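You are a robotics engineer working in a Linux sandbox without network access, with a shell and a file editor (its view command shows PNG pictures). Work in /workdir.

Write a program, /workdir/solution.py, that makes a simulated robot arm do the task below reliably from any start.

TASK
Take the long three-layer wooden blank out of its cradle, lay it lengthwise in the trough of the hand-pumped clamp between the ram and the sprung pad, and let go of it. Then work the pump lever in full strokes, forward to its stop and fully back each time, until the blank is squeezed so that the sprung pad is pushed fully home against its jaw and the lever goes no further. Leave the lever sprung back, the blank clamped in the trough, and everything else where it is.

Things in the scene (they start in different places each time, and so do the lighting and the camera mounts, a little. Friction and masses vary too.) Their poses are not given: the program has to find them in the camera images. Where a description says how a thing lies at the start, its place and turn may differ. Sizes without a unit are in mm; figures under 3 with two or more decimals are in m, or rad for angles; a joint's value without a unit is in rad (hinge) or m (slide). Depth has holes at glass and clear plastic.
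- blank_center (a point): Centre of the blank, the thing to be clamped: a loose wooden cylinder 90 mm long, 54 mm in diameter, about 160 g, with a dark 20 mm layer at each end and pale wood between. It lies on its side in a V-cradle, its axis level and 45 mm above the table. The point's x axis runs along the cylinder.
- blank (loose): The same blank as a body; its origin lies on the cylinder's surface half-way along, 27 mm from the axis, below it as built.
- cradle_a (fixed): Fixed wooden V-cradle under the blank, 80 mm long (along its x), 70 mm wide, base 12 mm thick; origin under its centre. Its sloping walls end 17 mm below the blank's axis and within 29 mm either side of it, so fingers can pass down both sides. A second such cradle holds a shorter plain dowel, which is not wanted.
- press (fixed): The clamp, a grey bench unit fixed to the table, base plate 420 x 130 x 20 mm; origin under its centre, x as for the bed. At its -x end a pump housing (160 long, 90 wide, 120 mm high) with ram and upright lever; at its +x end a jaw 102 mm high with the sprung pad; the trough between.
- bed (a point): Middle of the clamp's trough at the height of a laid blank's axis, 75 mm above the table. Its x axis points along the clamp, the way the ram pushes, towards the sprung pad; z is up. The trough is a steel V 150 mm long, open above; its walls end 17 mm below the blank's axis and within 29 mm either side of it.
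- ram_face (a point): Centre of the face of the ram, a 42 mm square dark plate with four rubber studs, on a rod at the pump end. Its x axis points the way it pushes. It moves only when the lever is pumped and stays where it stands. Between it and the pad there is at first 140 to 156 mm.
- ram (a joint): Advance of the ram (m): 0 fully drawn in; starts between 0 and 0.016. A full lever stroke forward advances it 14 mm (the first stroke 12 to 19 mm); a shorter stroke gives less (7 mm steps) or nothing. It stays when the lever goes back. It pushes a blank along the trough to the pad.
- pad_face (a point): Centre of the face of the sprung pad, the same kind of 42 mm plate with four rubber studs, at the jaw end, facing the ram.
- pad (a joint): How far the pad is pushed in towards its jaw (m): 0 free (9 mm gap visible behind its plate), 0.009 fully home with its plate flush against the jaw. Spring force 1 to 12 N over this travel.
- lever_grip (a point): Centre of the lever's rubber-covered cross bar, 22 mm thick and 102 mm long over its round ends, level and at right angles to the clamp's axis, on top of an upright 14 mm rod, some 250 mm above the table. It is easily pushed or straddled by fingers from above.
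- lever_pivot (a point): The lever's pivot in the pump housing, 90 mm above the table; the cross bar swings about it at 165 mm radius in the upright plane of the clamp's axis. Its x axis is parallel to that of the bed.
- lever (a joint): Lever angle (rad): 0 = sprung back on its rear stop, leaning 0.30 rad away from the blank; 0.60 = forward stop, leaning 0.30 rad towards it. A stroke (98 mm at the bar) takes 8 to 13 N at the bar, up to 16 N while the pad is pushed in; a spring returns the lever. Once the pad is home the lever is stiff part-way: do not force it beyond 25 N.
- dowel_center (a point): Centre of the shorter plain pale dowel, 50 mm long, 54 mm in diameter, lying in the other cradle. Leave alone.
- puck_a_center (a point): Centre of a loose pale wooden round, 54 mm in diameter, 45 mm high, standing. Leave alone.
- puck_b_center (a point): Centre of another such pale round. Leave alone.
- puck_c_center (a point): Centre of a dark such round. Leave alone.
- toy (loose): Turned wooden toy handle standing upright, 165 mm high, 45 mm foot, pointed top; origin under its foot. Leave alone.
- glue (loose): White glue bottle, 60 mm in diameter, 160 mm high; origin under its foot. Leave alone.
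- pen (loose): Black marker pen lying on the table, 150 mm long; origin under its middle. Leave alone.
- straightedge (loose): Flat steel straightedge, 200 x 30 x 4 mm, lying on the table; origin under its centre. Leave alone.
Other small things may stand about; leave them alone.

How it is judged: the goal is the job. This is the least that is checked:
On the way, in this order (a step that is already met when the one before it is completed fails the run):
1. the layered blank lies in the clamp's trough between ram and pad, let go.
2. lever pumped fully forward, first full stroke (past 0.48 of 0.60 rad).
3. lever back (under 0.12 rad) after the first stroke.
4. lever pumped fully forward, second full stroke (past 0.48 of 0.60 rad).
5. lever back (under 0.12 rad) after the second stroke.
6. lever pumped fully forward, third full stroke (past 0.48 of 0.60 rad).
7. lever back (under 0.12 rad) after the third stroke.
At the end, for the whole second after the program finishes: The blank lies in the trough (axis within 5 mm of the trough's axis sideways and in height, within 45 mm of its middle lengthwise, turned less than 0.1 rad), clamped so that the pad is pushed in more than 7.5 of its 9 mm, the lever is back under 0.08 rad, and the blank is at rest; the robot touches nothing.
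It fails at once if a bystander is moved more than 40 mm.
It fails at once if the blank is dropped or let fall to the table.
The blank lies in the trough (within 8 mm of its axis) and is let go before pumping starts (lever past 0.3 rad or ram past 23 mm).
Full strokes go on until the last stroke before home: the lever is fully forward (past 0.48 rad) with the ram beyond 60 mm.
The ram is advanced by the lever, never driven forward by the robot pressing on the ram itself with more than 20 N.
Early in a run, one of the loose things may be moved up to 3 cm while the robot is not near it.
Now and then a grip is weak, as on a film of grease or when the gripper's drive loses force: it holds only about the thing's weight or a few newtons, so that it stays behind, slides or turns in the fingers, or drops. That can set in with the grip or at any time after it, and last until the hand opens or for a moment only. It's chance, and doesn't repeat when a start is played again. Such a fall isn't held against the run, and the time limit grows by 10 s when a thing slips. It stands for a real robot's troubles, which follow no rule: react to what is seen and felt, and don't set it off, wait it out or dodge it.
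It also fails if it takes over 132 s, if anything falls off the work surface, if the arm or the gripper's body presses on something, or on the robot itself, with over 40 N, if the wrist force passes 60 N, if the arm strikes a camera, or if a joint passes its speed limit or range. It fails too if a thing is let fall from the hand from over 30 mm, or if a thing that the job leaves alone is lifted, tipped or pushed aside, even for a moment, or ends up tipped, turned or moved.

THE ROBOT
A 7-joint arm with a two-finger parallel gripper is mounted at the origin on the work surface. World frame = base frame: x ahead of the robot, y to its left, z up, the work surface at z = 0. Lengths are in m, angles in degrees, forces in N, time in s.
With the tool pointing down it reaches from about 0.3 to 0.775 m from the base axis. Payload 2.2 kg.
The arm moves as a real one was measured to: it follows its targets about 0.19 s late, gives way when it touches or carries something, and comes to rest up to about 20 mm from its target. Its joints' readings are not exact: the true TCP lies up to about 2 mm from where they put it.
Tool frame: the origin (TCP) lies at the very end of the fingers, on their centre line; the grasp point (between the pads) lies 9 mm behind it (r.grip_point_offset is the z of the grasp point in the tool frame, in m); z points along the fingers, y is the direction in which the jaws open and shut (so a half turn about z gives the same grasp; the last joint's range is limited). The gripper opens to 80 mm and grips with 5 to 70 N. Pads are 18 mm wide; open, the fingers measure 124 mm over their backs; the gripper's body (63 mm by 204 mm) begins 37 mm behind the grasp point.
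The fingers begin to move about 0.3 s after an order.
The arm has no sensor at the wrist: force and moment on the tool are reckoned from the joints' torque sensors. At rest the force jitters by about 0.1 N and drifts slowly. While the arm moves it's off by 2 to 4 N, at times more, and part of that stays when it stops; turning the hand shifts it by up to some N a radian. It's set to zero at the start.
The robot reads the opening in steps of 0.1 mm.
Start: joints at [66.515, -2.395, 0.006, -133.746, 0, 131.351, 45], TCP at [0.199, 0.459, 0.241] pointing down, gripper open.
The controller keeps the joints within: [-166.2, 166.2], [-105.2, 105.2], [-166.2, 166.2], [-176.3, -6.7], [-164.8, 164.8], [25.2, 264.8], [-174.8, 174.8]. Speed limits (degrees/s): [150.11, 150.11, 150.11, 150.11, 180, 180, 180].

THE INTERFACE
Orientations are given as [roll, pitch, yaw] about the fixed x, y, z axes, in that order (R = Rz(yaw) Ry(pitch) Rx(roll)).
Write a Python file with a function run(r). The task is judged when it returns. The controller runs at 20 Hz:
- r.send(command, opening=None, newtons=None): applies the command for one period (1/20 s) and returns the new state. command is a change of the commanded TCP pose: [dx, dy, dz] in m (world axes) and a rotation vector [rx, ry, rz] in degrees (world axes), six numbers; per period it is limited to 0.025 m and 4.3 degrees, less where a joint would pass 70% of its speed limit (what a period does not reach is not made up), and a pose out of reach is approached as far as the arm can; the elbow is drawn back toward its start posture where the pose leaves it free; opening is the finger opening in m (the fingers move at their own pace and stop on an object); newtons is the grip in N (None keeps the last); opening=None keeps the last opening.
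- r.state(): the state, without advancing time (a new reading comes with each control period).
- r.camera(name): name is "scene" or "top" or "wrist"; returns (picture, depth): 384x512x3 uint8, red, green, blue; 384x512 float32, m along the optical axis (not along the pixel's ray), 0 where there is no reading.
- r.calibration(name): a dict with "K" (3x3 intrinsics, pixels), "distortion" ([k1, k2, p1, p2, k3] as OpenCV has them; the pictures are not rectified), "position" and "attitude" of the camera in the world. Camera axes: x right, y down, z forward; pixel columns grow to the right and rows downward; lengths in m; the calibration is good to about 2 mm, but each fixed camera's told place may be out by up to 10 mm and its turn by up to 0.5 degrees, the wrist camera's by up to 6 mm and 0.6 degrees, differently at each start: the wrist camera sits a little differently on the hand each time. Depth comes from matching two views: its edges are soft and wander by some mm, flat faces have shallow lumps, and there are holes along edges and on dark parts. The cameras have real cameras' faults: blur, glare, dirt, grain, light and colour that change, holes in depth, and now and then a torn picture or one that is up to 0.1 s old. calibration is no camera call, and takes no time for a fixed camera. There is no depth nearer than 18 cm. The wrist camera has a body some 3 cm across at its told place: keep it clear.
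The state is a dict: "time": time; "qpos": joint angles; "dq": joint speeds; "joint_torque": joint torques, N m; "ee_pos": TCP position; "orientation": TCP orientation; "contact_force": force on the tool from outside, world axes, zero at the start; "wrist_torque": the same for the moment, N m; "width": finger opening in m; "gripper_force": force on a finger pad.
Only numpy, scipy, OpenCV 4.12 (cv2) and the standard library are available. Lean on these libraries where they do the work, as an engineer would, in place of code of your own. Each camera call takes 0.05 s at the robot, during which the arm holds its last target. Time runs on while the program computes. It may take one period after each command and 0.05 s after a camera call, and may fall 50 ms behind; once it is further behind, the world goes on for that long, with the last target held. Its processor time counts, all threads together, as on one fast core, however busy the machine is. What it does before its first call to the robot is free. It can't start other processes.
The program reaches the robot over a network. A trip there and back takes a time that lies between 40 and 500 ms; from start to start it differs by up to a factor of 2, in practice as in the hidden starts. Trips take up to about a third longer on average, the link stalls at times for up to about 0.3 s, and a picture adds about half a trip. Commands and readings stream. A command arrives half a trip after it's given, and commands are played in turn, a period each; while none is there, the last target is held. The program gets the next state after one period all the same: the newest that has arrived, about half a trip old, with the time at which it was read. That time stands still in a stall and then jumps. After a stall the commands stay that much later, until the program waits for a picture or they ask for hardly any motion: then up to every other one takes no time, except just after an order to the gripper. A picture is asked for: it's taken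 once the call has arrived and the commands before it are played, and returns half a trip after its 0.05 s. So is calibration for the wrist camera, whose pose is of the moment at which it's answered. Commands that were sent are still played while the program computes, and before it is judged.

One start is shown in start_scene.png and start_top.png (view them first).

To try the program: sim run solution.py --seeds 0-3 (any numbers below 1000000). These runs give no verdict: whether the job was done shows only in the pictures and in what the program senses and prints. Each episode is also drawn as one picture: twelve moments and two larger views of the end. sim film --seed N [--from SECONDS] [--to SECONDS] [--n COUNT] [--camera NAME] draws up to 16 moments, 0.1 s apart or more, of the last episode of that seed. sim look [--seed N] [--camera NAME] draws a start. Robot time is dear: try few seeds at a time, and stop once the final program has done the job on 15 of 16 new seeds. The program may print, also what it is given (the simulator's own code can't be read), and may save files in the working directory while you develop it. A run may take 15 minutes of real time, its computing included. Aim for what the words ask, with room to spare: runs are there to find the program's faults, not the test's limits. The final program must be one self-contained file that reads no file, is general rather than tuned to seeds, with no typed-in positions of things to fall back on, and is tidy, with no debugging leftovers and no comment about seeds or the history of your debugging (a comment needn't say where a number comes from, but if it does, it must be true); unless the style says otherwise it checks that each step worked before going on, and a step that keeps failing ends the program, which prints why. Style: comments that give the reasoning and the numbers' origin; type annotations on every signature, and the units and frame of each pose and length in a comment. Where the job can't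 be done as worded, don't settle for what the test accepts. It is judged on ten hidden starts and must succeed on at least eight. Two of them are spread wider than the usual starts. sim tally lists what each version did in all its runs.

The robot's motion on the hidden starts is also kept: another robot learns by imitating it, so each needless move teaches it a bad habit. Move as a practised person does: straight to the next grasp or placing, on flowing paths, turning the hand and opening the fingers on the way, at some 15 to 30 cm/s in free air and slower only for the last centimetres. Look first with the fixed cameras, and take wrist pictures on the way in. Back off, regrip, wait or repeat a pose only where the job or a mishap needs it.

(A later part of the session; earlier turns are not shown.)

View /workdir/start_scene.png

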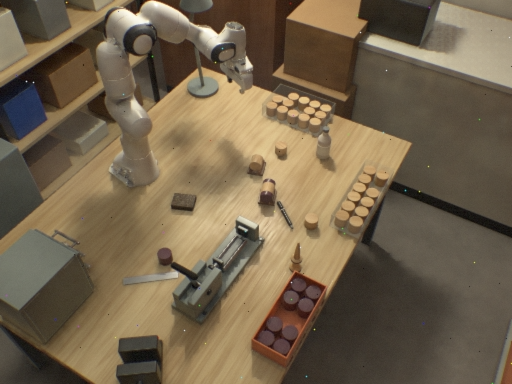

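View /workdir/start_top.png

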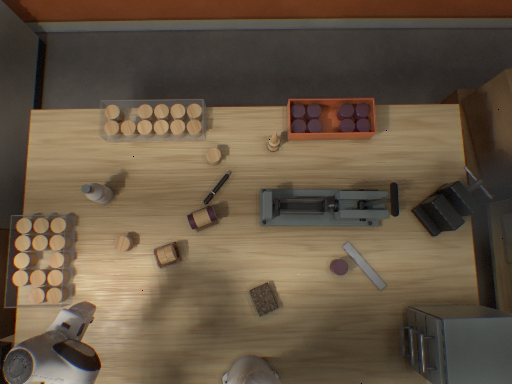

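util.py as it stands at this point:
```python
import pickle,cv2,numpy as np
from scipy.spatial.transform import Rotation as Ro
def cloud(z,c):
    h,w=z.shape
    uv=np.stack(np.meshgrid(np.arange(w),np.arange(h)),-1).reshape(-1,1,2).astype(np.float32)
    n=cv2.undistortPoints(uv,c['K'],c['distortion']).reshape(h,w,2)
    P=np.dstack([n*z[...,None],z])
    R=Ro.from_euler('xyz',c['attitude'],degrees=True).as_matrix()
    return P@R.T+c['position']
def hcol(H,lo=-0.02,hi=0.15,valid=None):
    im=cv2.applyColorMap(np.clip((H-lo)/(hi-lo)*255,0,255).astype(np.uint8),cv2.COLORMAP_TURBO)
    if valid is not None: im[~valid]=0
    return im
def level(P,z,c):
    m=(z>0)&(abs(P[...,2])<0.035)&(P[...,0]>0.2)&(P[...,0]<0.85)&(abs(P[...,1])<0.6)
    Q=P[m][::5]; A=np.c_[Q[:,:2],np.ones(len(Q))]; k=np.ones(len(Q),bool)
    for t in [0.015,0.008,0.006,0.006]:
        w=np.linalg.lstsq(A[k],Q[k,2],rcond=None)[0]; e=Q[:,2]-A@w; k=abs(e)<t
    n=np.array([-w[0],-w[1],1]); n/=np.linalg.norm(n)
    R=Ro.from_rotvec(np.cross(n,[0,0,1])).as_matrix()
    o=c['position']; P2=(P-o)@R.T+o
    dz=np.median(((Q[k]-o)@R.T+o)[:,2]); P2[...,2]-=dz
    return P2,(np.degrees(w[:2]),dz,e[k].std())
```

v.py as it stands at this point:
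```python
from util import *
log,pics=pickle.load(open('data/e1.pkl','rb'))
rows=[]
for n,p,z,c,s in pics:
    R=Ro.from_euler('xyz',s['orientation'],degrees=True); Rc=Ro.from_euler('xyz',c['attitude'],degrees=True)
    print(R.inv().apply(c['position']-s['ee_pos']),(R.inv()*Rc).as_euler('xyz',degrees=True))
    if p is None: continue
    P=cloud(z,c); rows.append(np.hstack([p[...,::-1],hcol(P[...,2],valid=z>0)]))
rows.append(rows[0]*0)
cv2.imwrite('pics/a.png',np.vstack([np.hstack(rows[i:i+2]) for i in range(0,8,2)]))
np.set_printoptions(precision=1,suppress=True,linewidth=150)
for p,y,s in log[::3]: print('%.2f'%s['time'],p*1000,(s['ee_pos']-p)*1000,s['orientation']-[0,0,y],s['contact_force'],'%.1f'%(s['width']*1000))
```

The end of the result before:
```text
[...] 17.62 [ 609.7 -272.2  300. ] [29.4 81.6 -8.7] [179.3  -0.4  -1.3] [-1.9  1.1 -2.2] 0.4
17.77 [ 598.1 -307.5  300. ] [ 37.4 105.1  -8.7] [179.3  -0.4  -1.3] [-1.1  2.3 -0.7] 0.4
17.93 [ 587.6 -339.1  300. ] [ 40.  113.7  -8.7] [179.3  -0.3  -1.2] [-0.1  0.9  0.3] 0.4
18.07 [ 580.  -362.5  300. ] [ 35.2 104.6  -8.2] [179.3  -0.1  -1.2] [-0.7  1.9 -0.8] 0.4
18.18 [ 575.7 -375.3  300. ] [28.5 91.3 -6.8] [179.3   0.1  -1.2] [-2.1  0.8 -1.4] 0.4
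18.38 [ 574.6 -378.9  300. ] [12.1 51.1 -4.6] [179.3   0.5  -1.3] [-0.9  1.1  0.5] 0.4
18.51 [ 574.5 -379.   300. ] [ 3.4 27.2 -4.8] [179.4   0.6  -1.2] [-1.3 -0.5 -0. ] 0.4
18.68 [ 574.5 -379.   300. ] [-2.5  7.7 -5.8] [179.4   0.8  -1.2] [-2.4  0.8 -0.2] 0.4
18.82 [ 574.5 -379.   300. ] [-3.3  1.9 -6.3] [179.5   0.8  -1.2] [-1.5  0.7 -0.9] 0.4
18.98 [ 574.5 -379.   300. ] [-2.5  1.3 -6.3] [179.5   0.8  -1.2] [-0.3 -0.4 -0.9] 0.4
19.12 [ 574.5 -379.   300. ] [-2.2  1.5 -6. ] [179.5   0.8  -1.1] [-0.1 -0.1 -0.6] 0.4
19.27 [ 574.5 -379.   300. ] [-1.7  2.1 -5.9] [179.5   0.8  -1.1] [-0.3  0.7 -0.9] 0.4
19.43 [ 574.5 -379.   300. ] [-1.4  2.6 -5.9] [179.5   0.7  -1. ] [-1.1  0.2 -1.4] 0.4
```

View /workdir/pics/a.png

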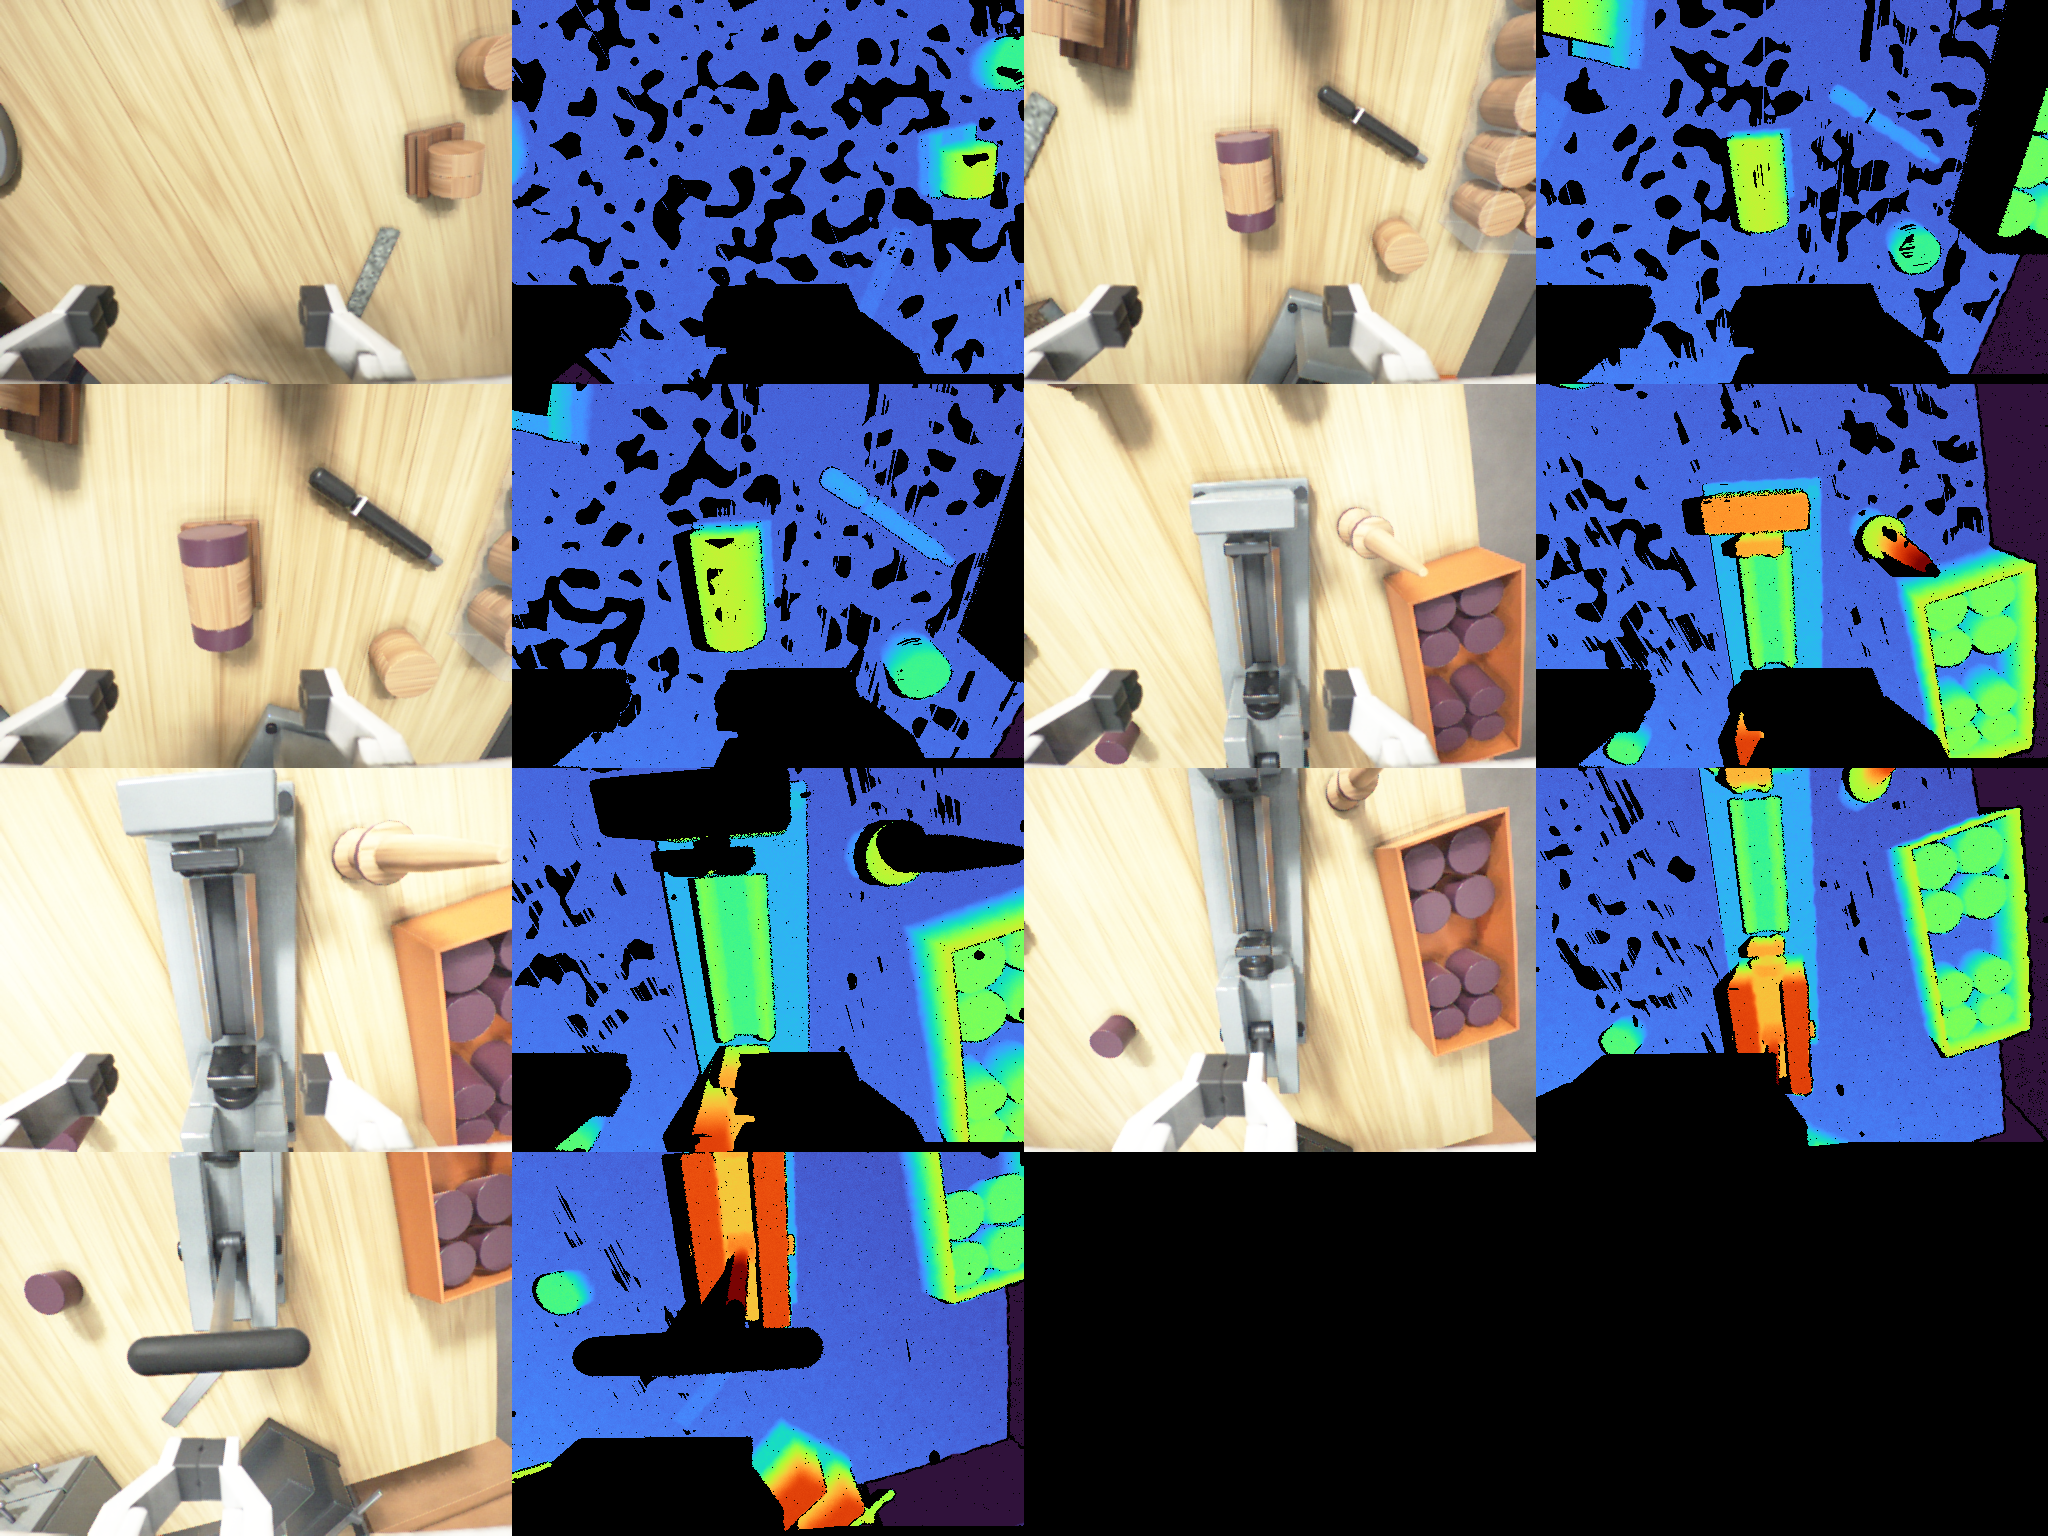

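```bash
cd /workdir; cat > v.py <<'E'
from util import *
log,pics=pickle.load(open('data/e1.pkl','rb'))
ims=[]
for n,p,z,c,s in pics[4:8]:
    P,info=level(cloud(z,c),z,c); print(info)
    A=P[z>0]
    t=A[(A[:,2]>0.015)&(A[:,2]<0.025)&(abs(A[:,0]-0.64)<0.15)]
    o=np.array([0.637,-0.189]); a=np.radians(73.5); u=np.array([np.cos(a),np.sin(a)]); v=np.array([-u[1],u[0]])
    L=np.c_[(A[:,:2]-o)@u,(A[:,:2]-o)@v,A[:,2]]
    L=L[(abs(L[:,0])<0.25)&(abs(L[:,1])<0.08)]; L=L[np.argsort(L[:,2])]
    im=np.zeros((340,2000,3),np.uint8); col=hcol(L[:,2:3],0,0.14)[:,0]
    for l,c in zip(L,col):
        cv2.circle(im,(int(500+l[0]*2000),int(170-l[1]*2000)),1,c.tolist(),-1)
        if abs(l[1])<0.02: im[max(0,int(330-l[2]*2000)),min(1999,int(1500+l[0]*2000))]=c
        if 0.03<l[0]<0.13: im[int(330-l[2]*2000),int(1100+l[1]*2000)]=255
    for x in range(-20,21,5):
        for x0 in (500,1500): cv2.putText(im,str(x*10),(x0+x*20-10,12),0,0.4,(255,255,255)); cv2.line(im,(x0+x*20,15),(x0+x*20,340),(90,90,90))
    ims.append(im)
    T=L[(L[:,0]>0.03)&(L[:,0]<0.13)]
    if len(T)>100: print([(y,round(1000*np.median(T[abs(T[:,1]-y/1000)<0.002,2]))) for y in range(-72,73,4) if (abs(T[:,1]-y/1000)<0.002).sum()>5])
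    for nm,m in dict(jaw=(L[:,0]>0.17)&(abs(L[:,2]-0.102)<0.003),hous=(L[:,0]<-0.03)&(abs(L[:,2]-0.12)<0.003),pad=(L[:,0]>0.13)&(L[:,0]<0.175)&(abs(L[:,2]-0.096)<0.003),ram=(abs(L[:,0])<0.025)&(abs(L[:,2]-0.096)<0.003)).items():
        if m.sum()>20: print(nm,np.round(np.percentile(L[m],[1,50,99],axis=0).T*1000).tolist())
cv2.imwrite('pics/a.png',np.vstack(ims))
E
python3 v.py
```

View /workdir/pics/a.png

```text
(array([-0.50544122, -0.44041954]), np.float64(-2.425300880007364e-05), np.float64(0.0009065345662604959))
[(-72, 0), (-68, 4), (-64, 19), (-60, 20), (-56, 20), (-52, 20), (-48, 20), (-44, 20), (-40, 20), (-36, 20), (-32, 21), (-28, 50), (-24, 55), (-20, 56), (-16, 53), (-12, 48), (-8, 46), (-4, 46), (0, 46), (4, 46), (8, 46), (12, 49), (16, 54), (20, 56), (24, 54), (28, 51), (40, 20), (44, 20), (48, 20), (52, 20), (56, 20), (60, 20), (64, 19), (68, 10), (72, 1)]
jaw [[177.0, 191.0, 204.0], [-42.0, 1.0, 44.0], [100.0, 102.0, 104.0]]
hous [[-87.0, -59.0, -46.0], [17.0, 32.0, 42.0], [117.0, 120.0, 122.0]]
pad [[154.0, 161.0, 175.0], [-19.0, 1.0, 21.0], [93.0, 96.0, 98.0]]
(array([-0.55856838, -0.5665199 ]), np.float64(-1.2232713009874274e-05), np.float64(0.000827123081303691))
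[(-72, 0), (-68, 0), (-64, 18), (-60, 20), (-56, 20), (-52, 20), (-48, 20), (-44, 20), (-40, 20), (-36, 20), (-32, 20), (-28, 31), (-24, 53), (-20, 56), (-16, 54), (-12, 51), (-8, 46), (-4, 46), (0, 46), (4, 46), (8, 46), (12, 47), (16, 53), (20, 56), (24, 56), (28, 52), (44, 20), (48, 20), (52, 20), (56, 20), (60, 20), (64, 20)]
hous [[-67.0, -55.0, -46.0], [16.0, 27.0, 42.0], [117.0, 120.0, 121.0]]
ram [[-22.0, -12.0, -7.0], [5.0, 13.0, 20.0], [93.0, 96.0, 97.0]]
(array([-0.64036006, -0.64025246]), np.float64(-0.0007524639779215303), np.float64(0.0010105860132135673))
[(-72, 0), (-68, 0), (-64, 10), (-60, 19), (-56, 20), (-52, 20), (-48, 20), (-44, 20), (-40, 20), (-36, 20), (-32, 20), (-28, 22), (-24, 52), (-20, 56), (-16, 55), (-12, 52), (-8, 47), (-4, 46), (0, 46), (4, 46), (8, 46), (12, 47), (16, 52), (20, 55), (24, 56), (28, 52), (32, 49), (40, 20), (44, 20), (48, 20), (52, 20), (56, 20), (60, 20), (64, 20), (68, 18), (72, 4)]
hous [[-199.0, -99.0, -47.0], [-43.0, -22.0, 43.0], [118.0, 120.0, 122.0]]
pad [[153.0, 159.0, 164.0], [-18.0, 4.0, 23.0], [93.0, 96.0, 98.0]]
ram [[-20.0, -13.0, -7.0], [-18.0, 2.0, 21.0], [93.0, 96.0, 98.0]]
(array([-0.79477061, -0.54638093]), np.float64(-0.0006596373115949072), np.float64(0.0010854357016587479))
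hous [[-199.0, -105.0, -48.0], [-41.0, -18.0, 46.0], [118.0, 121.0, 122.0]]
```

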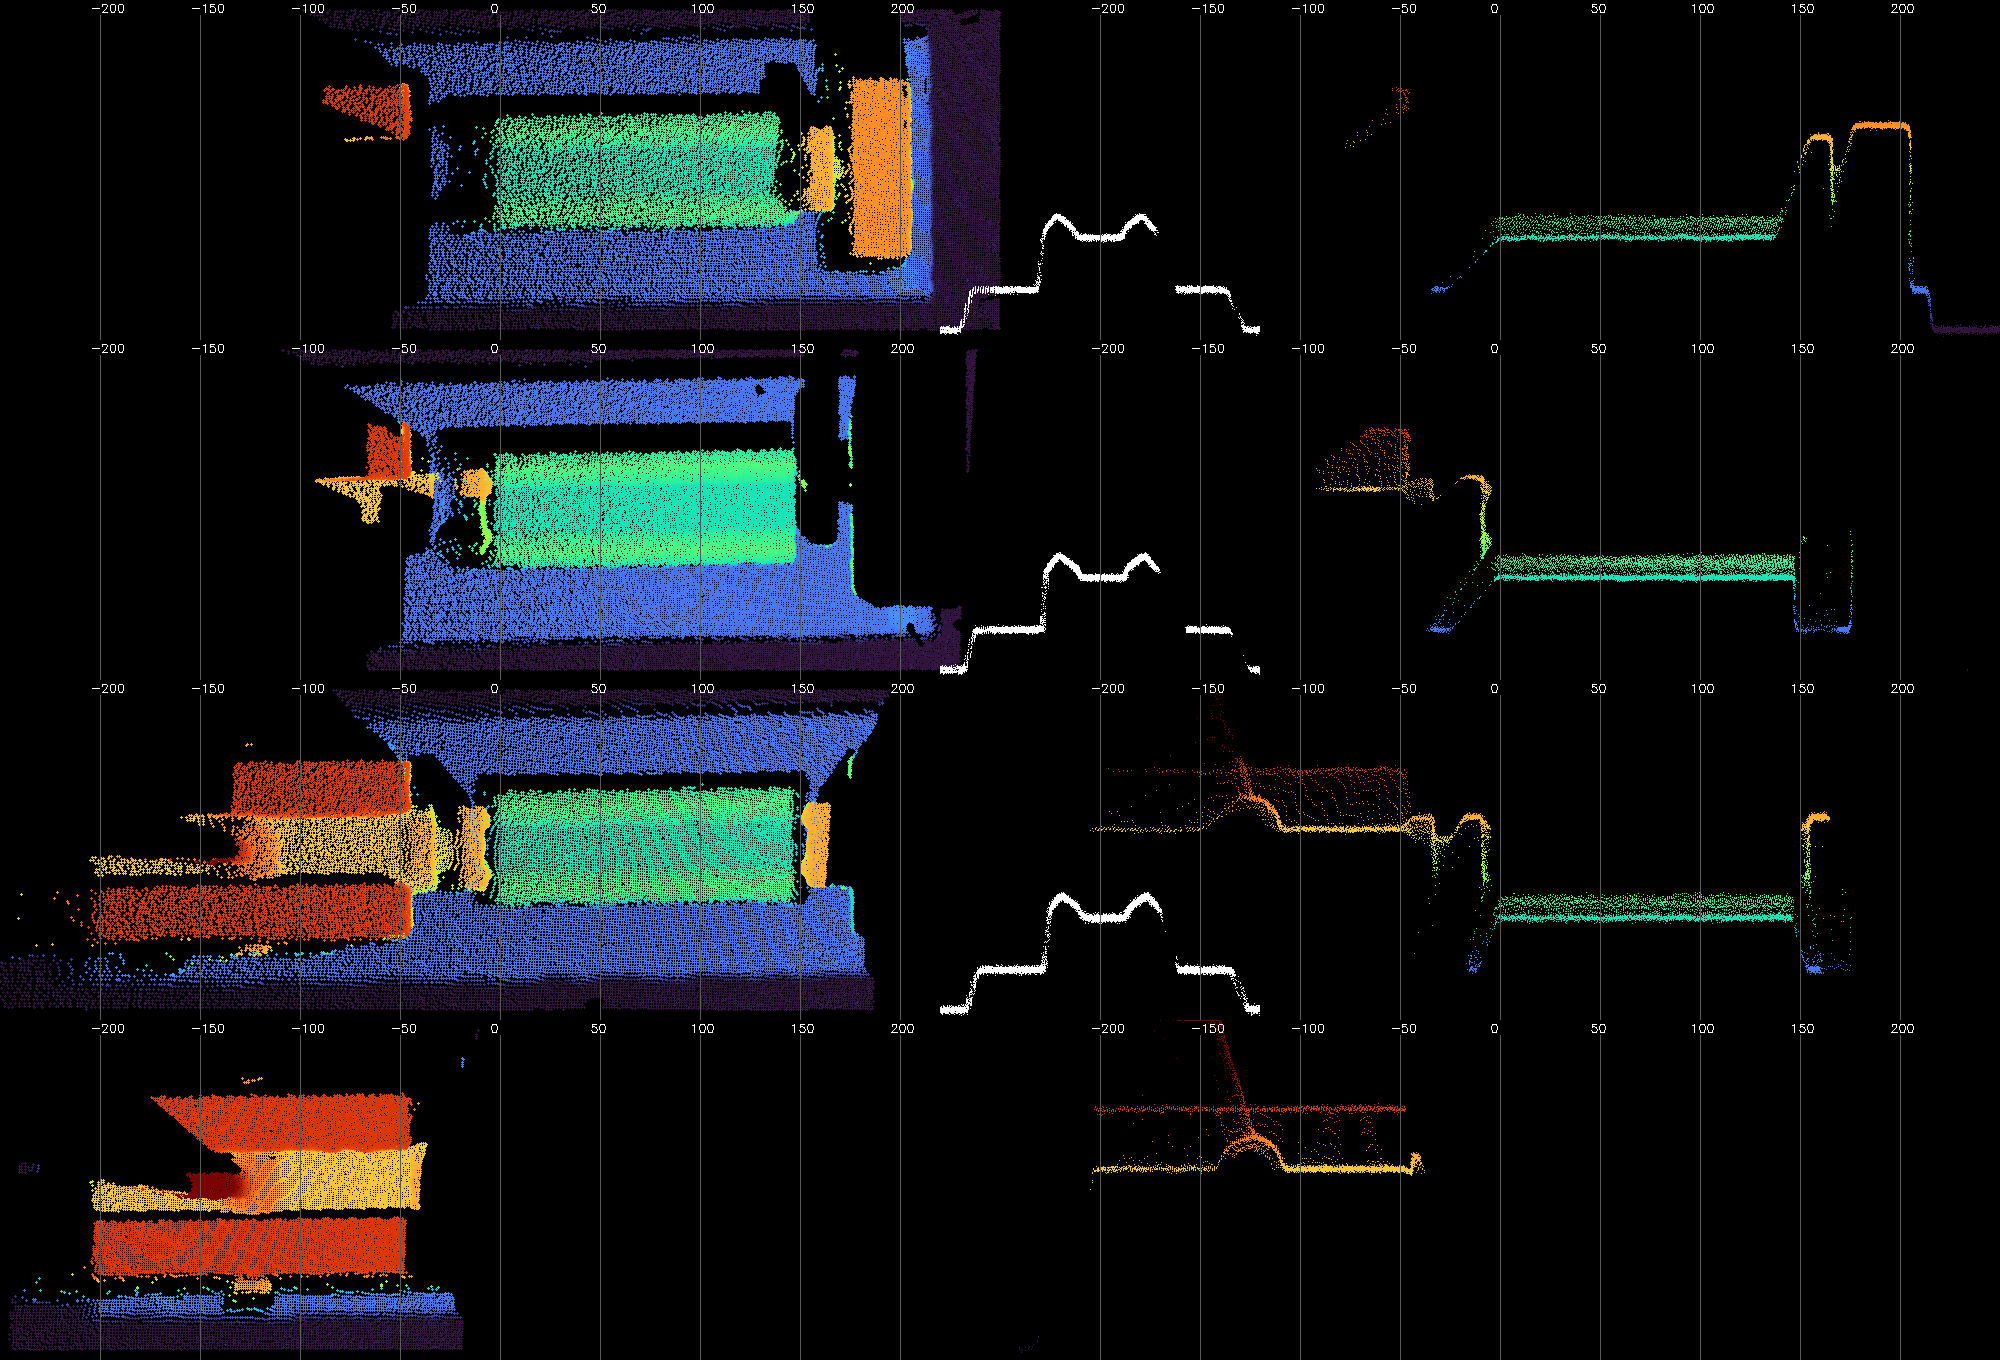

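```bash
cd /workdir; cat > p1.py <<'E'
"""Lay the layered blank in the hand-pumped clamp and pump the lever until the pad is home.

Lengths are in m, angles in rad, forces in N and times in s, unless a comment says otherwise.
Frames: world (the robot's base), tool (origin at the TCP, z along the fingers, y along the jaws'
travel), press (origin under the base plate's centre, x the way the ram pushes, z up) and
blank (origin at its centre, x along its axis).
"""
from __future__ import annotations

from dataclasses import dataclass
from typing import Any, Callable, Iterator, Optional, Sequence

import cv2
import numpy as np
from scipy.interpolate import BSpline
from scipy.ndimage import distance_transform_edt
from scipy.optimize import least_squares
from scipy.spatial.transform import Rotation

cv2.setNumThreads(1)  # processor time counts for all threads together, so more would only cost

Array = np.ndarray
UP = np.array([0.0, 0.0, 1.0])  # world

# The blank, from the task's description.
RADIUS = 0.027
HALF_LENGTH = 0.045
HALF_PALE = 0.025  # half the length of the pale middle layer

# The clamp as upright boxes, press frame: centre x, centre y, half length, half width, top z.
# Outer sizes are from the task's description, the rest was measured in wrist depth pictures.
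PRESS_BOXES = np.array([
    [0.0, 0.0, 9.0, 9.0, 0.0],                # the table round it
    [0.0, 0.0, 0.210, 0.065, 0.020],          # base plate
    [-0.130, 0.0, 0.080, 0.045, 0.090],       # pump housing ...
    [-0.130, 0.0305, 0.080, 0.0145, 0.120],   # ... and its two cheeks
    [-0.130, -0.0305, 0.080, 0.0145, 0.120],
    [0.068, 0.0, 0.075, 0.028, 0.046],        # trough ...
    [0.068, 0.021, 0.075, 0.007, 0.055],      # ... and its two walls
    [0.068, -0.021, 0.075, 0.007, 0.055],
    [0.1545, 0.0, 0.0065, 0.021, 0.096],      # pad
    [0.185, 0.0, 0.015, 0.045, 0.102],        # jaw
])
PAD_FACE_X = 0.146                      # press frame, pad free
BED = np.array([0.072, 0.0, 0.075])     # press frame: half-way between pad and a mid-range ram
PIVOT = np.array([-0.130, 0.0, 0.090])  # press frame

CELL = 0.004  # side of a height-map cell, about one pixel of the top camera


class Failure(Exception):
    """A step that cannot be done; the message says why."""


@dataclass
class Pose:
    """A frame placed in a parent frame (the world, unless said otherwise)."""
    p: Array     # origin in the parent frame, m
    R: Rotation  # turn from this frame to the parent frame

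    @staticmethod
    def level(p: Sequence[float], yaw: float) -> Pose:
        return Pose(np.array(p, float), Rotation.from_euler("z", yaw))

    def __mul__(self, other: Pose) -> Pose:
        return Pose(self.to_parent(other.p), self.R * other.R)

    def inv(self) -> Pose:
        return Pose(-self.R.inv().apply(self.p), self.R.inv())

    def to_parent(self, points: Array) -> Array:
        return np.asarray(points) @ self.R.as_matrix().T + self.p

    def to_local(self, points: Array) -> Array:
        return (np.asarray(points) - self.p) @ self.R.as_matrix()

    def shifted(self, shift: Array) -> Pose:
        return Pose(self.p + shift, self.R)

    def at_height(self, z: float) -> Pose:
        return Pose(np.array([self.p[0], self.p[1], z]), self.R)

    @property
    def x_axis(self) -> Array:
        return self.R.as_matrix()[:, 0]

    @property
    def yaw(self) -> float:
        return float(np.arctan2(self.x_axis[1], self.x_axis[0]))


# ------------------------------------------------------------------------------------------------
# Seeing
# ------------------------------------------------------------------------------------------------

@dataclass
class Cloud:
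    """One picture as coloured points."""
    xyz: Array       # world, m
    pale: Array      # high on pale wood, low on the blank's dark layers
    measured: Array  # False where a small hole in the depth was filled from its rim


def paleness(picture: Array) -> Array:
    """Log brightness plus log yellowness. Differences of it don't depend on the light's strength
    or colour, and the purple-brown layers are both darker and less yellow than the pale wood."""
    log = np.log(picture.astype(np.float32) + 8.0)
    return log[..., 1] + 1.5 * (log[..., 1] - log[..., 2])


def make_cloud(picture: Array, depth: Array, lens: dict, camera: Pose, step: int) -> Cloud:
    """Turn every step-th pixel into a point, and set the cloud square on the table. The table is
    known to be z = 0, which takes out the errors of the camera's told height and tilt."""
    v, u = np.mgrid[0:depth.shape[0]:step, 0:depth.shape[1]:step]
    depth = depth[::step, ::step]
    gap, nearest = distance_transform_edt(depth <= 0, return_indices=True)
    keep = gap <= 4
    pixels = np.stack([u[keep], v[keep]], -1).astype(np.float32).reshape(-1, 1, 2)
    if len(pixels) == 0:
        return Cloud(np.zeros((0, 3)), np.zeros(0), np.zeros(0, bool))
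    rays = cv2.undistortPoints(pixels, lens["K"], lens["distortion"]).reshape(-1, 2)
    xyz = camera.to_parent(np.c_[rays, np.ones(len(rays))] * depth[tuple(nearest)][keep, None])
    measured = gap[keep] == 0

    low = xyz[measured & (np.abs(xyz[:, 2]) < 0.03)][::7]
    if len(low) > 300:
        design = np.c_[low[:, :2] - camera.p[:2], np.ones(len(low))]
        plane = np.array([0.0, 0.0, np.percentile(low[:, 2], 35)])
        for band in (0.010, 0.007, 0.005, 0.004):
            on = np.abs(low[:, 2] - design @ plane) < band
            plane = np.linalg.lstsq(design[on], low[on, 2], rcond=None)[0]
        untilt = Rotation.from_rotvec([-plane[1], plane[0], 0.0])
        xyz = Pose(camera.p - plane[2] * UP, untilt).to_parent(xyz - camera.p)
    return Cloud(xyz, paleness(picture[::step, ::step][keep]), measured)


def plan_view(cloud: Cloud, corner: Array, size: Array) -> tuple[Array, Array]:
    """Height and paleness seen from straight above, indexed [x, y] in cells from the corner
    (world xy). Things over 0.28 m high, which are the arm, are left out."""
    shape = np.ceil(size / CELL).astype(int)
    cell = np.floor((cloud.xyz[:, :2] - corner) / CELL).astype(int)
    z = cloud.xyz[:, 2]
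    use = np.flatnonzero(((cell >= 0) & (cell < shape)).all(1) & (z > -0.03) & (z < 0.28))
    use = use[np.argsort(z[use])]  # the highest point of a cell is written last
    maps = np.zeros((2, *shape), np.float32)
    empty = np.ones(shape, bool)
    maps[:, cell[use, 0], cell[use, 1]] = z[use], cloud.pale[use]
    empty[cell[use, 0], cell[use, 1]] = False
    gap, nearest = distance_transform_edt(empty, return_indices=True)
    return np.where(gap <= 2, maps[0][tuple(nearest)], 0), maps[1][tuple(nearest)]


def box_distance(points: Array, centres: Array, halves: Array) -> Array:
    """Signed distance (negative inside) from each point to the nearest of some upright boxes."""
    over = np.abs(points[:, None] - centres) - halves
    return (np.linalg.norm(np.maximum(over, 0), axis=2) + np.minimum(over.max(2), 0)).min(1)


def press_distance(points: Array) -> Array:
    """Signed distance of points (press frame) from the clamp; its boxes reach 2 m downward."""
    centres = np.c_[PRESS_BOXES[:, :2], PRESS_BOXES[:, 4] - 1.0]
    return box_distance(points, centres, np.c_[PRESS_BOXES[:, 2:4], np.ones(len(centres))])


def find_press(cloud: Cloud, corner: Array, size: Array) -> Optional[Pose]:
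    """Search a part of the table for the clamp's height profile, at every turn."""
    height = np.clip(plan_view(cloud, corner, size)[0], 0, 0.12)
    height = cv2.resize(height, None, fx=0.5, fy=0.5, interpolation=cv2.INTER_AREA)
    half = 30  # cells of 8 mm: the template holds the clamp at any turn
    grid = np.stack(np.mgrid[-half:half + 1, -half:half + 1], -1) * 2 * CELL
    height = cv2.copyMakeBorder(height, half, half, half, half, cv2.BORDER_CONSTANT, value=0)
    best_score, best = 0.0, None
    for yaw in np.radians(np.arange(0, 360, 6)):
        local = grid @ np.array([[np.cos(yaw), -np.sin(yaw)], [np.sin(yaw), np.cos(yaw)]])
        inside = (np.abs(local[:, :, None] - PRESS_BOXES[:, :2]) < PRESS_BOXES[:, 2:4]).all(-1)
        template = (inside * PRESS_BOXES[:, 4]).max(-1).astype(np.float32)
        mask = (np.abs(local) < [0.225, 0.080]).all(-1).astype(np.float32)
        error = cv2.matchTemplate(height, template, cv2.TM_SQDIFF, mask=mask)
        score = 1 - error.min() / (template.var(where=mask > 0) * mask.sum())
        if score > best_score:
            cell = np.array(np.unravel_index(error.argmin(), error.shape))
            best_score, best = score, Pose.level([*(corner + (cell + 0.5) * 2 * CELL), 0], yaw)
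    DBG('press score', best_score)
    return fit_press(cloud, best, 0.004) if best_score > 0.4 else None


def fit_press(cloud: Cloud, guess: Pose, noise: float) -> Optional[Pose]:
    """Refine the clamp's place and turn by laying its boxes on the points (noise: theirs, m)."""
    local = guess.to_local(cloud.xyz[cloud.measured])
    x, y, z = local.T
    movable = (x > -0.05) & (x < PAD_FACE_X - 0.01) & (np.abs(y) < 0.04) & (z > 0.063)
    local = local[(np.abs(x) < 0.235) & (np.abs(y) < 0.085) & (z < 0.13) & ~movable]
    if np.sum(local[:, 2] > 0.04) < 150:
        return None
    local = local[np.linspace(0, len(local) - 1, min(len(local), 1500)).astype(int)]

    def misfit(q: Array) -> Array:
        return press_distance(Pose.level([q[0], q[1], 0], q[2]).to_local(local))

    q = np.zeros(3)
    for scale in (3 * noise, noise):
        q = least_squares(misfit, q, loss="cauchy", f_scale=scale, x_scale=[1, 1, 5],
                          max_nfev=12, ftol=1e-3).x
    raised_fit = np.mean(np.abs(misfit(q)[local[:, 2] > 0.04]) < 2.5 * noise)
    DBG('press fit', q, raised_fit)
    return guess * Pose.level([q[0], q[1], 0], q[2]) if raised_fit > 0.7 else None


def find_blank(cloud: Cloud, corner: Array, size: Array) -> Optional[Pose]:
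    """Search a part of the table for a level ridge that runs dark, pale, dark."""
    height, pale = (cv2.blur(m, (3, 3)) for m in plan_view(cloud, corner, size))
    # The blank's top is 54 mm high on the table and 102 mm in the trough.
    cells = np.argwhere((height > 0.042) & (height < 0.135))
    if len(cells) == 0:
        return None
    # Probes in the blank's frame: two dark layers, three on the pale one, six beside the blank.
    probes = np.array([[-0.034, 0], [0.034, 0], [-0.014, 0], [0, 0], [0.014, 0]]
                      + [[x, y] for x in (-0.03, 0, 0.03) for y in (-0.042, 0.042)])
    best_score, best = 0.0, None
    for yaw in np.radians(np.arange(0, 180, 10)):
        turned = probes @ np.array([[np.cos(yaw), np.sin(yaw)], [-np.sin(yaw), np.cos(yaw)]])
        at = np.clip(cells[:, None] + np.rint(turned / CELL).astype(int), 0,
                     np.array(height.shape) - 1)
        h, c = height[at[..., 0], at[..., 1]], pale[at[:, :5, 0], at[:, :5, 1]]
        contrast = np.minimum(c[:, 2:].min(1) - c[:, :2].max(1), 1.0)
        ridge = np.minimum(h[:, :5].min(1) - np.median(h[:, 5:], axis=1), 0.04) / 0.04
        evenness = np.exp(-(np.ptp(h[:, :5], axis=1) / 0.02) ** 2)
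        score = np.maximum(contrast, 0) * np.maximum(ridge, 0) * evenness
        i = score.argmax()
        if score[i] > best_score:
            centre = [*(corner + (cells[i] + 0.5) * CELL), h[i, :5].mean() - RADIUS]
            best_score, best = score[i], Pose.level(centre, yaw)
    DBG('blank score', best_score)
    return fit_blank(cloud, best) if best_score > 0.12 else None


def fit_blank(cloud: Cloud, blank: Pose) -> Optional[Pose]:
    """Refine the blank's pose: across its axis from its round back, along it from the layers."""
    near = np.linalg.norm(cloud.xyz - blank.p, axis=1) < 0.08
    xyz, pale, measured = cloud.xyz[near], cloud.pale[near], cloud.measured[near]

    def moved(q: Array) -> Pose:
        return blank * Pose(np.array([0, q[0], q[1]]), Rotation.from_euler("yz", q[2:]))

    def off_surface(pose: Pose, points: Array) -> Array:
        return np.linalg.norm(pose.to_local(points)[:, 1:], axis=1) - RADIUS

    for band in (0.012, 0.006):
        local = blank.to_local(xyz)
        back = (np.abs(off_surface(blank, xyz)) < band) & (local[:, 2] > 0.008)
        points = xyz[back & measured & (np.abs(local[:, 0]) < HALF_LENGTH - 0.005)]
        if len(points) < 60:
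            return None
        fit = least_squares(lambda q: off_surface(moved(q), points), np.zeros(4), loss="soft_l1",
                            f_scale=0.001, x_scale=[1, 1, 30, 30], max_nfev=12, ftol=1e-3)
        blank = moved(fit.x)
        on = back & (np.abs(local[:, 0]) < HALF_LENGTH)
        shifts = np.arange(-0.015, 0.0151, 0.001)
        layers = np.tanh((HALF_PALE - np.abs(local[on, 0] - shifts[:, None])) / 0.002)
        match = np.corrcoef(pale[on], layers)[0, 1:]
        blank = blank.shifted(blank.x_axis * shifts[match.argmax()])
    DBG('blank fit', match.max(), len(points), np.std(fit.fun))
    return blank if match.max() > 0.6 else None

def DBG(*a): print('   ',*a)
E
cat > t.py <<'E'
import pickle,time
from p1 import *
np.set_printoptions(precision=4,suppress=True)
def P(c): return Pose(c['position'],Rotation.from_euler('xyz',c['attitude'],degrees=True))
C=np.array([0.15,-0.65]);S=np.array([0.72,1.3])
for i in range(12):
    p,z,c=pickle.load(open(f'data/s{i}.pkl','rb'))['top'][0]
    t=[time.process_time()]
    cl=make_cloud(p,z,c,P(c),1); t.append(time.process_time())
    pr=find_press(cl,C,S); t.append(time.process_time())
    b=find_blank(cl,C,S); t.append(time.process_time())
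    print(i,pr.p,np.degrees(pr.yaw),b.p,np.degrees(b.yaw),b.x_axis[2],np.diff(t), 'reach',np.hypot(*pr.to_parent([-0.215,0,0])[:2]))
    L=b.to_local(cl.xyz[cl.xyz[:,2]>0.085]); j=np.hypot(L[:,0],L[:,1]).argmin(); print('     nearest tall',L[j])
    if i==0: pr0,b0=pr,b
    k=np.linalg.norm(cl.xyz-b.p,axis=1)>0.06; print('   false:',find_blank(Cloud(cl.xyz[k],cl.pale[k],cl.measured[k]),C,S))
log,pics=pickle.load(open('data/e1.pkl','rb'))
for j in range(2,8):
    n,p,z,c,s=pics[j];t=time.process_time(); cl=make_cloud(p,z,c,P(c),2)
    o=find_blank(cl,b0.p[:2]-.12,np.array([.24,.24])) if j<4 else fit_press(cl,pr0,0.0015)
    print(o.p,np.degrees(o.yaw),o.x_axis[2],time.process_time()-t)
E
python3 t.py
```

```text
    press score 0.620837
    press fit [ 0.0007 -0.0011  0.0116] 0.9608482871125612
    blank score 0.39470515
    blank fit 0.8905088153757347 286 0.0025503990834693374
0 [ 0.6433 -0.1816  0.    ] 72.6665715152837 [0.5889 0.209  0.0415] 91.43669299003919 -0.004614562818355341 [0.1151 0.7238 0.1873] reach 0.6965296494740196
     nearest tall [ 0.1895 -0.0351  0.0507]
    blank score 0.2564408
    blank fit 0.34289259420209894 176 0.0027329267468667704
   false: None
    press score 0.6678016
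    press fit [-0.0016 -0.002  -0.0421] 0.968476357267951
    blank score 0.9716049
    blank fit 0.8928404255339063 297 0.0025385804702099187
1 [0.4524 0.0331 0.    ] 105.58909376239981 [0.54   0.3376 0.0411] 89.96282057237788 -0.029221091691197375 [0.1034 0.7385 0.1755] reach 0.5389962586826218
     nearest tall [ 0.1239 -0.0561  0.0605]
    blank score 0.36554307
    blank fit 0.4602060900895823 193 0.0030504145773442852
   false: None
    press score 0.7386538
    press fit [ 0.0002 -0.001  -0.0374] 0.9719298245614035
    blank score 0.9817148
    blank fit 0.9128696110603354 264 0.0025361029687710514
2 [ 0.467 -0.086  0.   ] 75.85663537666211 [0.5921 0.2141 0.0444] 55.99329431883977 -0.026029334978688447 [0.0904 0.7388 0.1845] reach 0.5084524951377626
     nearest tall [-0.1275 -0.0093  0.0376]
    blank score 0.6513461
    blank fit 0.5399062975226758 148 0.003322164373086488
   false: None
    press score 0.6347917
    press fit [ 0.0001 -0.0063 -0.0522] 0.9763912310286678
    blank score 0.968782
    blank fit 0.945749778129808 245 0.002635607209945993
3 [ 0.5442 -0.1412  0.    ] 93.00900133912818 [0.5773 0.3501 0.0455] 79.6449619901695 -0.06431798665959698 [0.0736 0.7644 0.1692] reach 0.6597593433387581
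     nearest tall [ 0.1043 -0.0144  0.0652]
    blank score 0.36076593
    blank fit 0.47716176878125494 179 0.0030963152825558165
   false: None
    press score 0.66373533
    press fit [0.0028 0.003  0.0441] 0.9653979238754326
    blank score 0.99415785
    blank fit 0.9514980964799363 266 0.002568009469266798
4 [ 0.52   -0.1944  0.    ] 74.52817849444396 [0.5719 0.2532 0.0446] 67.7730261086877 0.007837205032516892 [0.0978 0.765  0.1741] reach 0.6126631679378337
     nearest tall [0.1661 0.0261 0.0413]
    blank score 0.3394895
    blank fit 0.5656439197095525 165 0.0031441059199350833
   false: None
    press score 0.6364419
    press fit [ 0.0001 -0.0036 -0.0378] 0.9625407166123778
    blank score 0.99428064
    blank fit 0.9647167204704993 302 0.0026894072156324
5 [0.5336 0.0257 0.    ] 81.83163892380546 [0.4536 0.3871 0.0448] 65.57531740693807 0.0023661825408830954 [0.0838 0.7909 0.1605] reach 0.5367137707987761
     nearest tall [ 0.1066 -0.0794  0.0459]
    blank score 0.39027688
   false: None
    press score 0.68955636
    press fit [-0.0046  0.0022  0.0308] 0.965
    blank score 0.97160685
    blank fit 0.8061487496942286 300 0.002528419665438605
6 [ 0.4953 -0.0184  0.    ] 85.7628019589693 [0.5259 0.4517 0.0452] 69.92165410771753 0.05305913770715527 [0.0743 0.7058 0.175 ] reach 0.5329434928785297
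     nearest tall [ 0.0821 -0.0734  0.0362]
    blank score 0.3405757
    blank fit 0.5043047085555608 202 0.0028585709303272106
   false: None
    press score 0.59597075
    press fit [-0.0023  0.0014 -0.0603] 0.9528455284552846
    blank score 0.99135137
    blank fit 0.9609591004506738 277 0.0025982383689680047
7 [ 0.6324 -0.0881  0.    ] 80.54694748752331 [0.5856 0.2299 0.0428] 100.4117525258802 -0.07509569746973324 [0.0894 0.7158 0.161 ] reach 0.6683012481393547
     nearest tall [-0.1301 -0.0198  0.0367]
    blank score 0.52415764
    blank fit 0.6266133634302371 162 0.0029672021244150602
   false: Pose(p=array([0.8486, 0.1851, 0.03  ]), R=Rotation.from_matrix(array([[ 0.0846, -0.9964, -0.0014],
                            [ 0.9964,  0.0846, -0.0108],
                            [ 0.0109, -0.0005,  0.9999]])))
    press score 0.6526204
    press fit [ 0.0023  0.0011 -0.036 ] 0.9716814159292035
    blank score 0.99158573
    blank fit 0.9314377004212281 329 0.0023541877984778027
8 [ 0.5765 -0.156   0.    ] 99.93464774706861 [0.475  0.349  0.0433] 77.11521495056998 -0.00523578767250325 [0.084  0.7031 0.2048] reach 0.7153396834373335
     nearest tall [ 0.0881 -0.081   0.0491]
    blank score 0.29954568
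    blank fit 0.33526825966330887 219 0.0027538815816815694
   false: None
    press score 0.618185
    press fit [0.0077 0.0026 0.0566] 0.9590834697217676
    blank score 0.9858546
    blank fit 0.833760979014276 244 0.002608961429108632
9 [ 0.4866 -0.2227  0.    ] 99.24358668069134 [0.3819 0.4183 0.0434] 125.96033986961952 -0.01862193876667776 [0.091  0.7611 0.1598] reach 0.6787330428002288
     nearest tall [0.0611 0.0381 0.3393]
    blank score 0.31590155
    blank fit 0.4192196756353422 170 0.0031852278191325527
   false: None
    press score 0.6136719
    press fit [-0.0028 -0.0008 -0.013 ] 0.9700787401574803
    blank score 0.9883247
    blank fit 0.9508939816636363 297 0.0025555904468866656
10 [ 0.6822 -0.1449  0.    ] 77.25488778612035 [0.6344 0.2844 0.0439] 98.41234644606351 0.05518305242359841 [0.0779 0.7327 0.1781] reach 0.72705402061342
     nearest tall [ 0.1252 -0.0349  0.0347]
    blank score 0.4118488
    blank fit 0.5543200808808024 173 0.0028957104664016236
   false: None
    press score 0.70548177
    press fit [-0.003  0.002  0.032] 0.9675850891410048
    blank score 0.89016694
    blank fit 0.9322836919916007 317 0.00236020283261759
11 [ 0.4471 -0.2082  0.    ] 73.83110486542618 [0.3809 0.298  0.0467] 65.61683524112146 -0.061305060041858234 [0.0848 0.7403 0.186 ] reach 0.5674220914778921
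     nearest tall [0.0357 0.1365 0.3067]
    blank score 0.2065366
    blank fit 0.6181898793098837 159 0.0026392590330115875
   false: Pose(p=array([0.849 , 0.1863, 0.028 ]), R=Rotation.from_matrix(array([[-0.1434, -0.9897, -0.0021],
                            [ 0.9896, -0.1434,  0.0125],
                            [-0.0126, -0.0003,  0.9999]])))
    blank score 0.9989721
    blank fit 0.8662928093337532 977 0.0006392167926474303
[0.5814 0.2055 0.0451] 98.06438493195587 -0.0008346283898579346 0.024909199999999743
    blank score 0.99948627
    blank fit 0.8697473913103421 1490 0.0005415491089369827
[0.581  0.2057 0.0452] 97.71827940188167 0.0027364757659140582 0.02660342999999976
    press fit [-0.004   0.0021  0.0374] 0.9932998324958124
[ 0.6401 -0.1848  0.    ] 74.8074516805154 0.0 0.06955632699999903
    press fit [-0.0047  0.0037  0.0249] 0.9857904085257548
[ 0.6384 -0.185   0.    ] 74.09478843586781 0.0 0.06007085300000092
    press fit [-0.0043  0.0051  0.0228] 0.9481065918653576
[ 0.6371 -0.1842  0.    ] 73.97394398684735 0.0 0.04834714899999959
    press fit [-0.003   0.0092  0.0304] 0.9339055793991416
[ 0.6336 -0.1817  0.    ] 74.40707897777921 0.0 0.058225941999999975
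```

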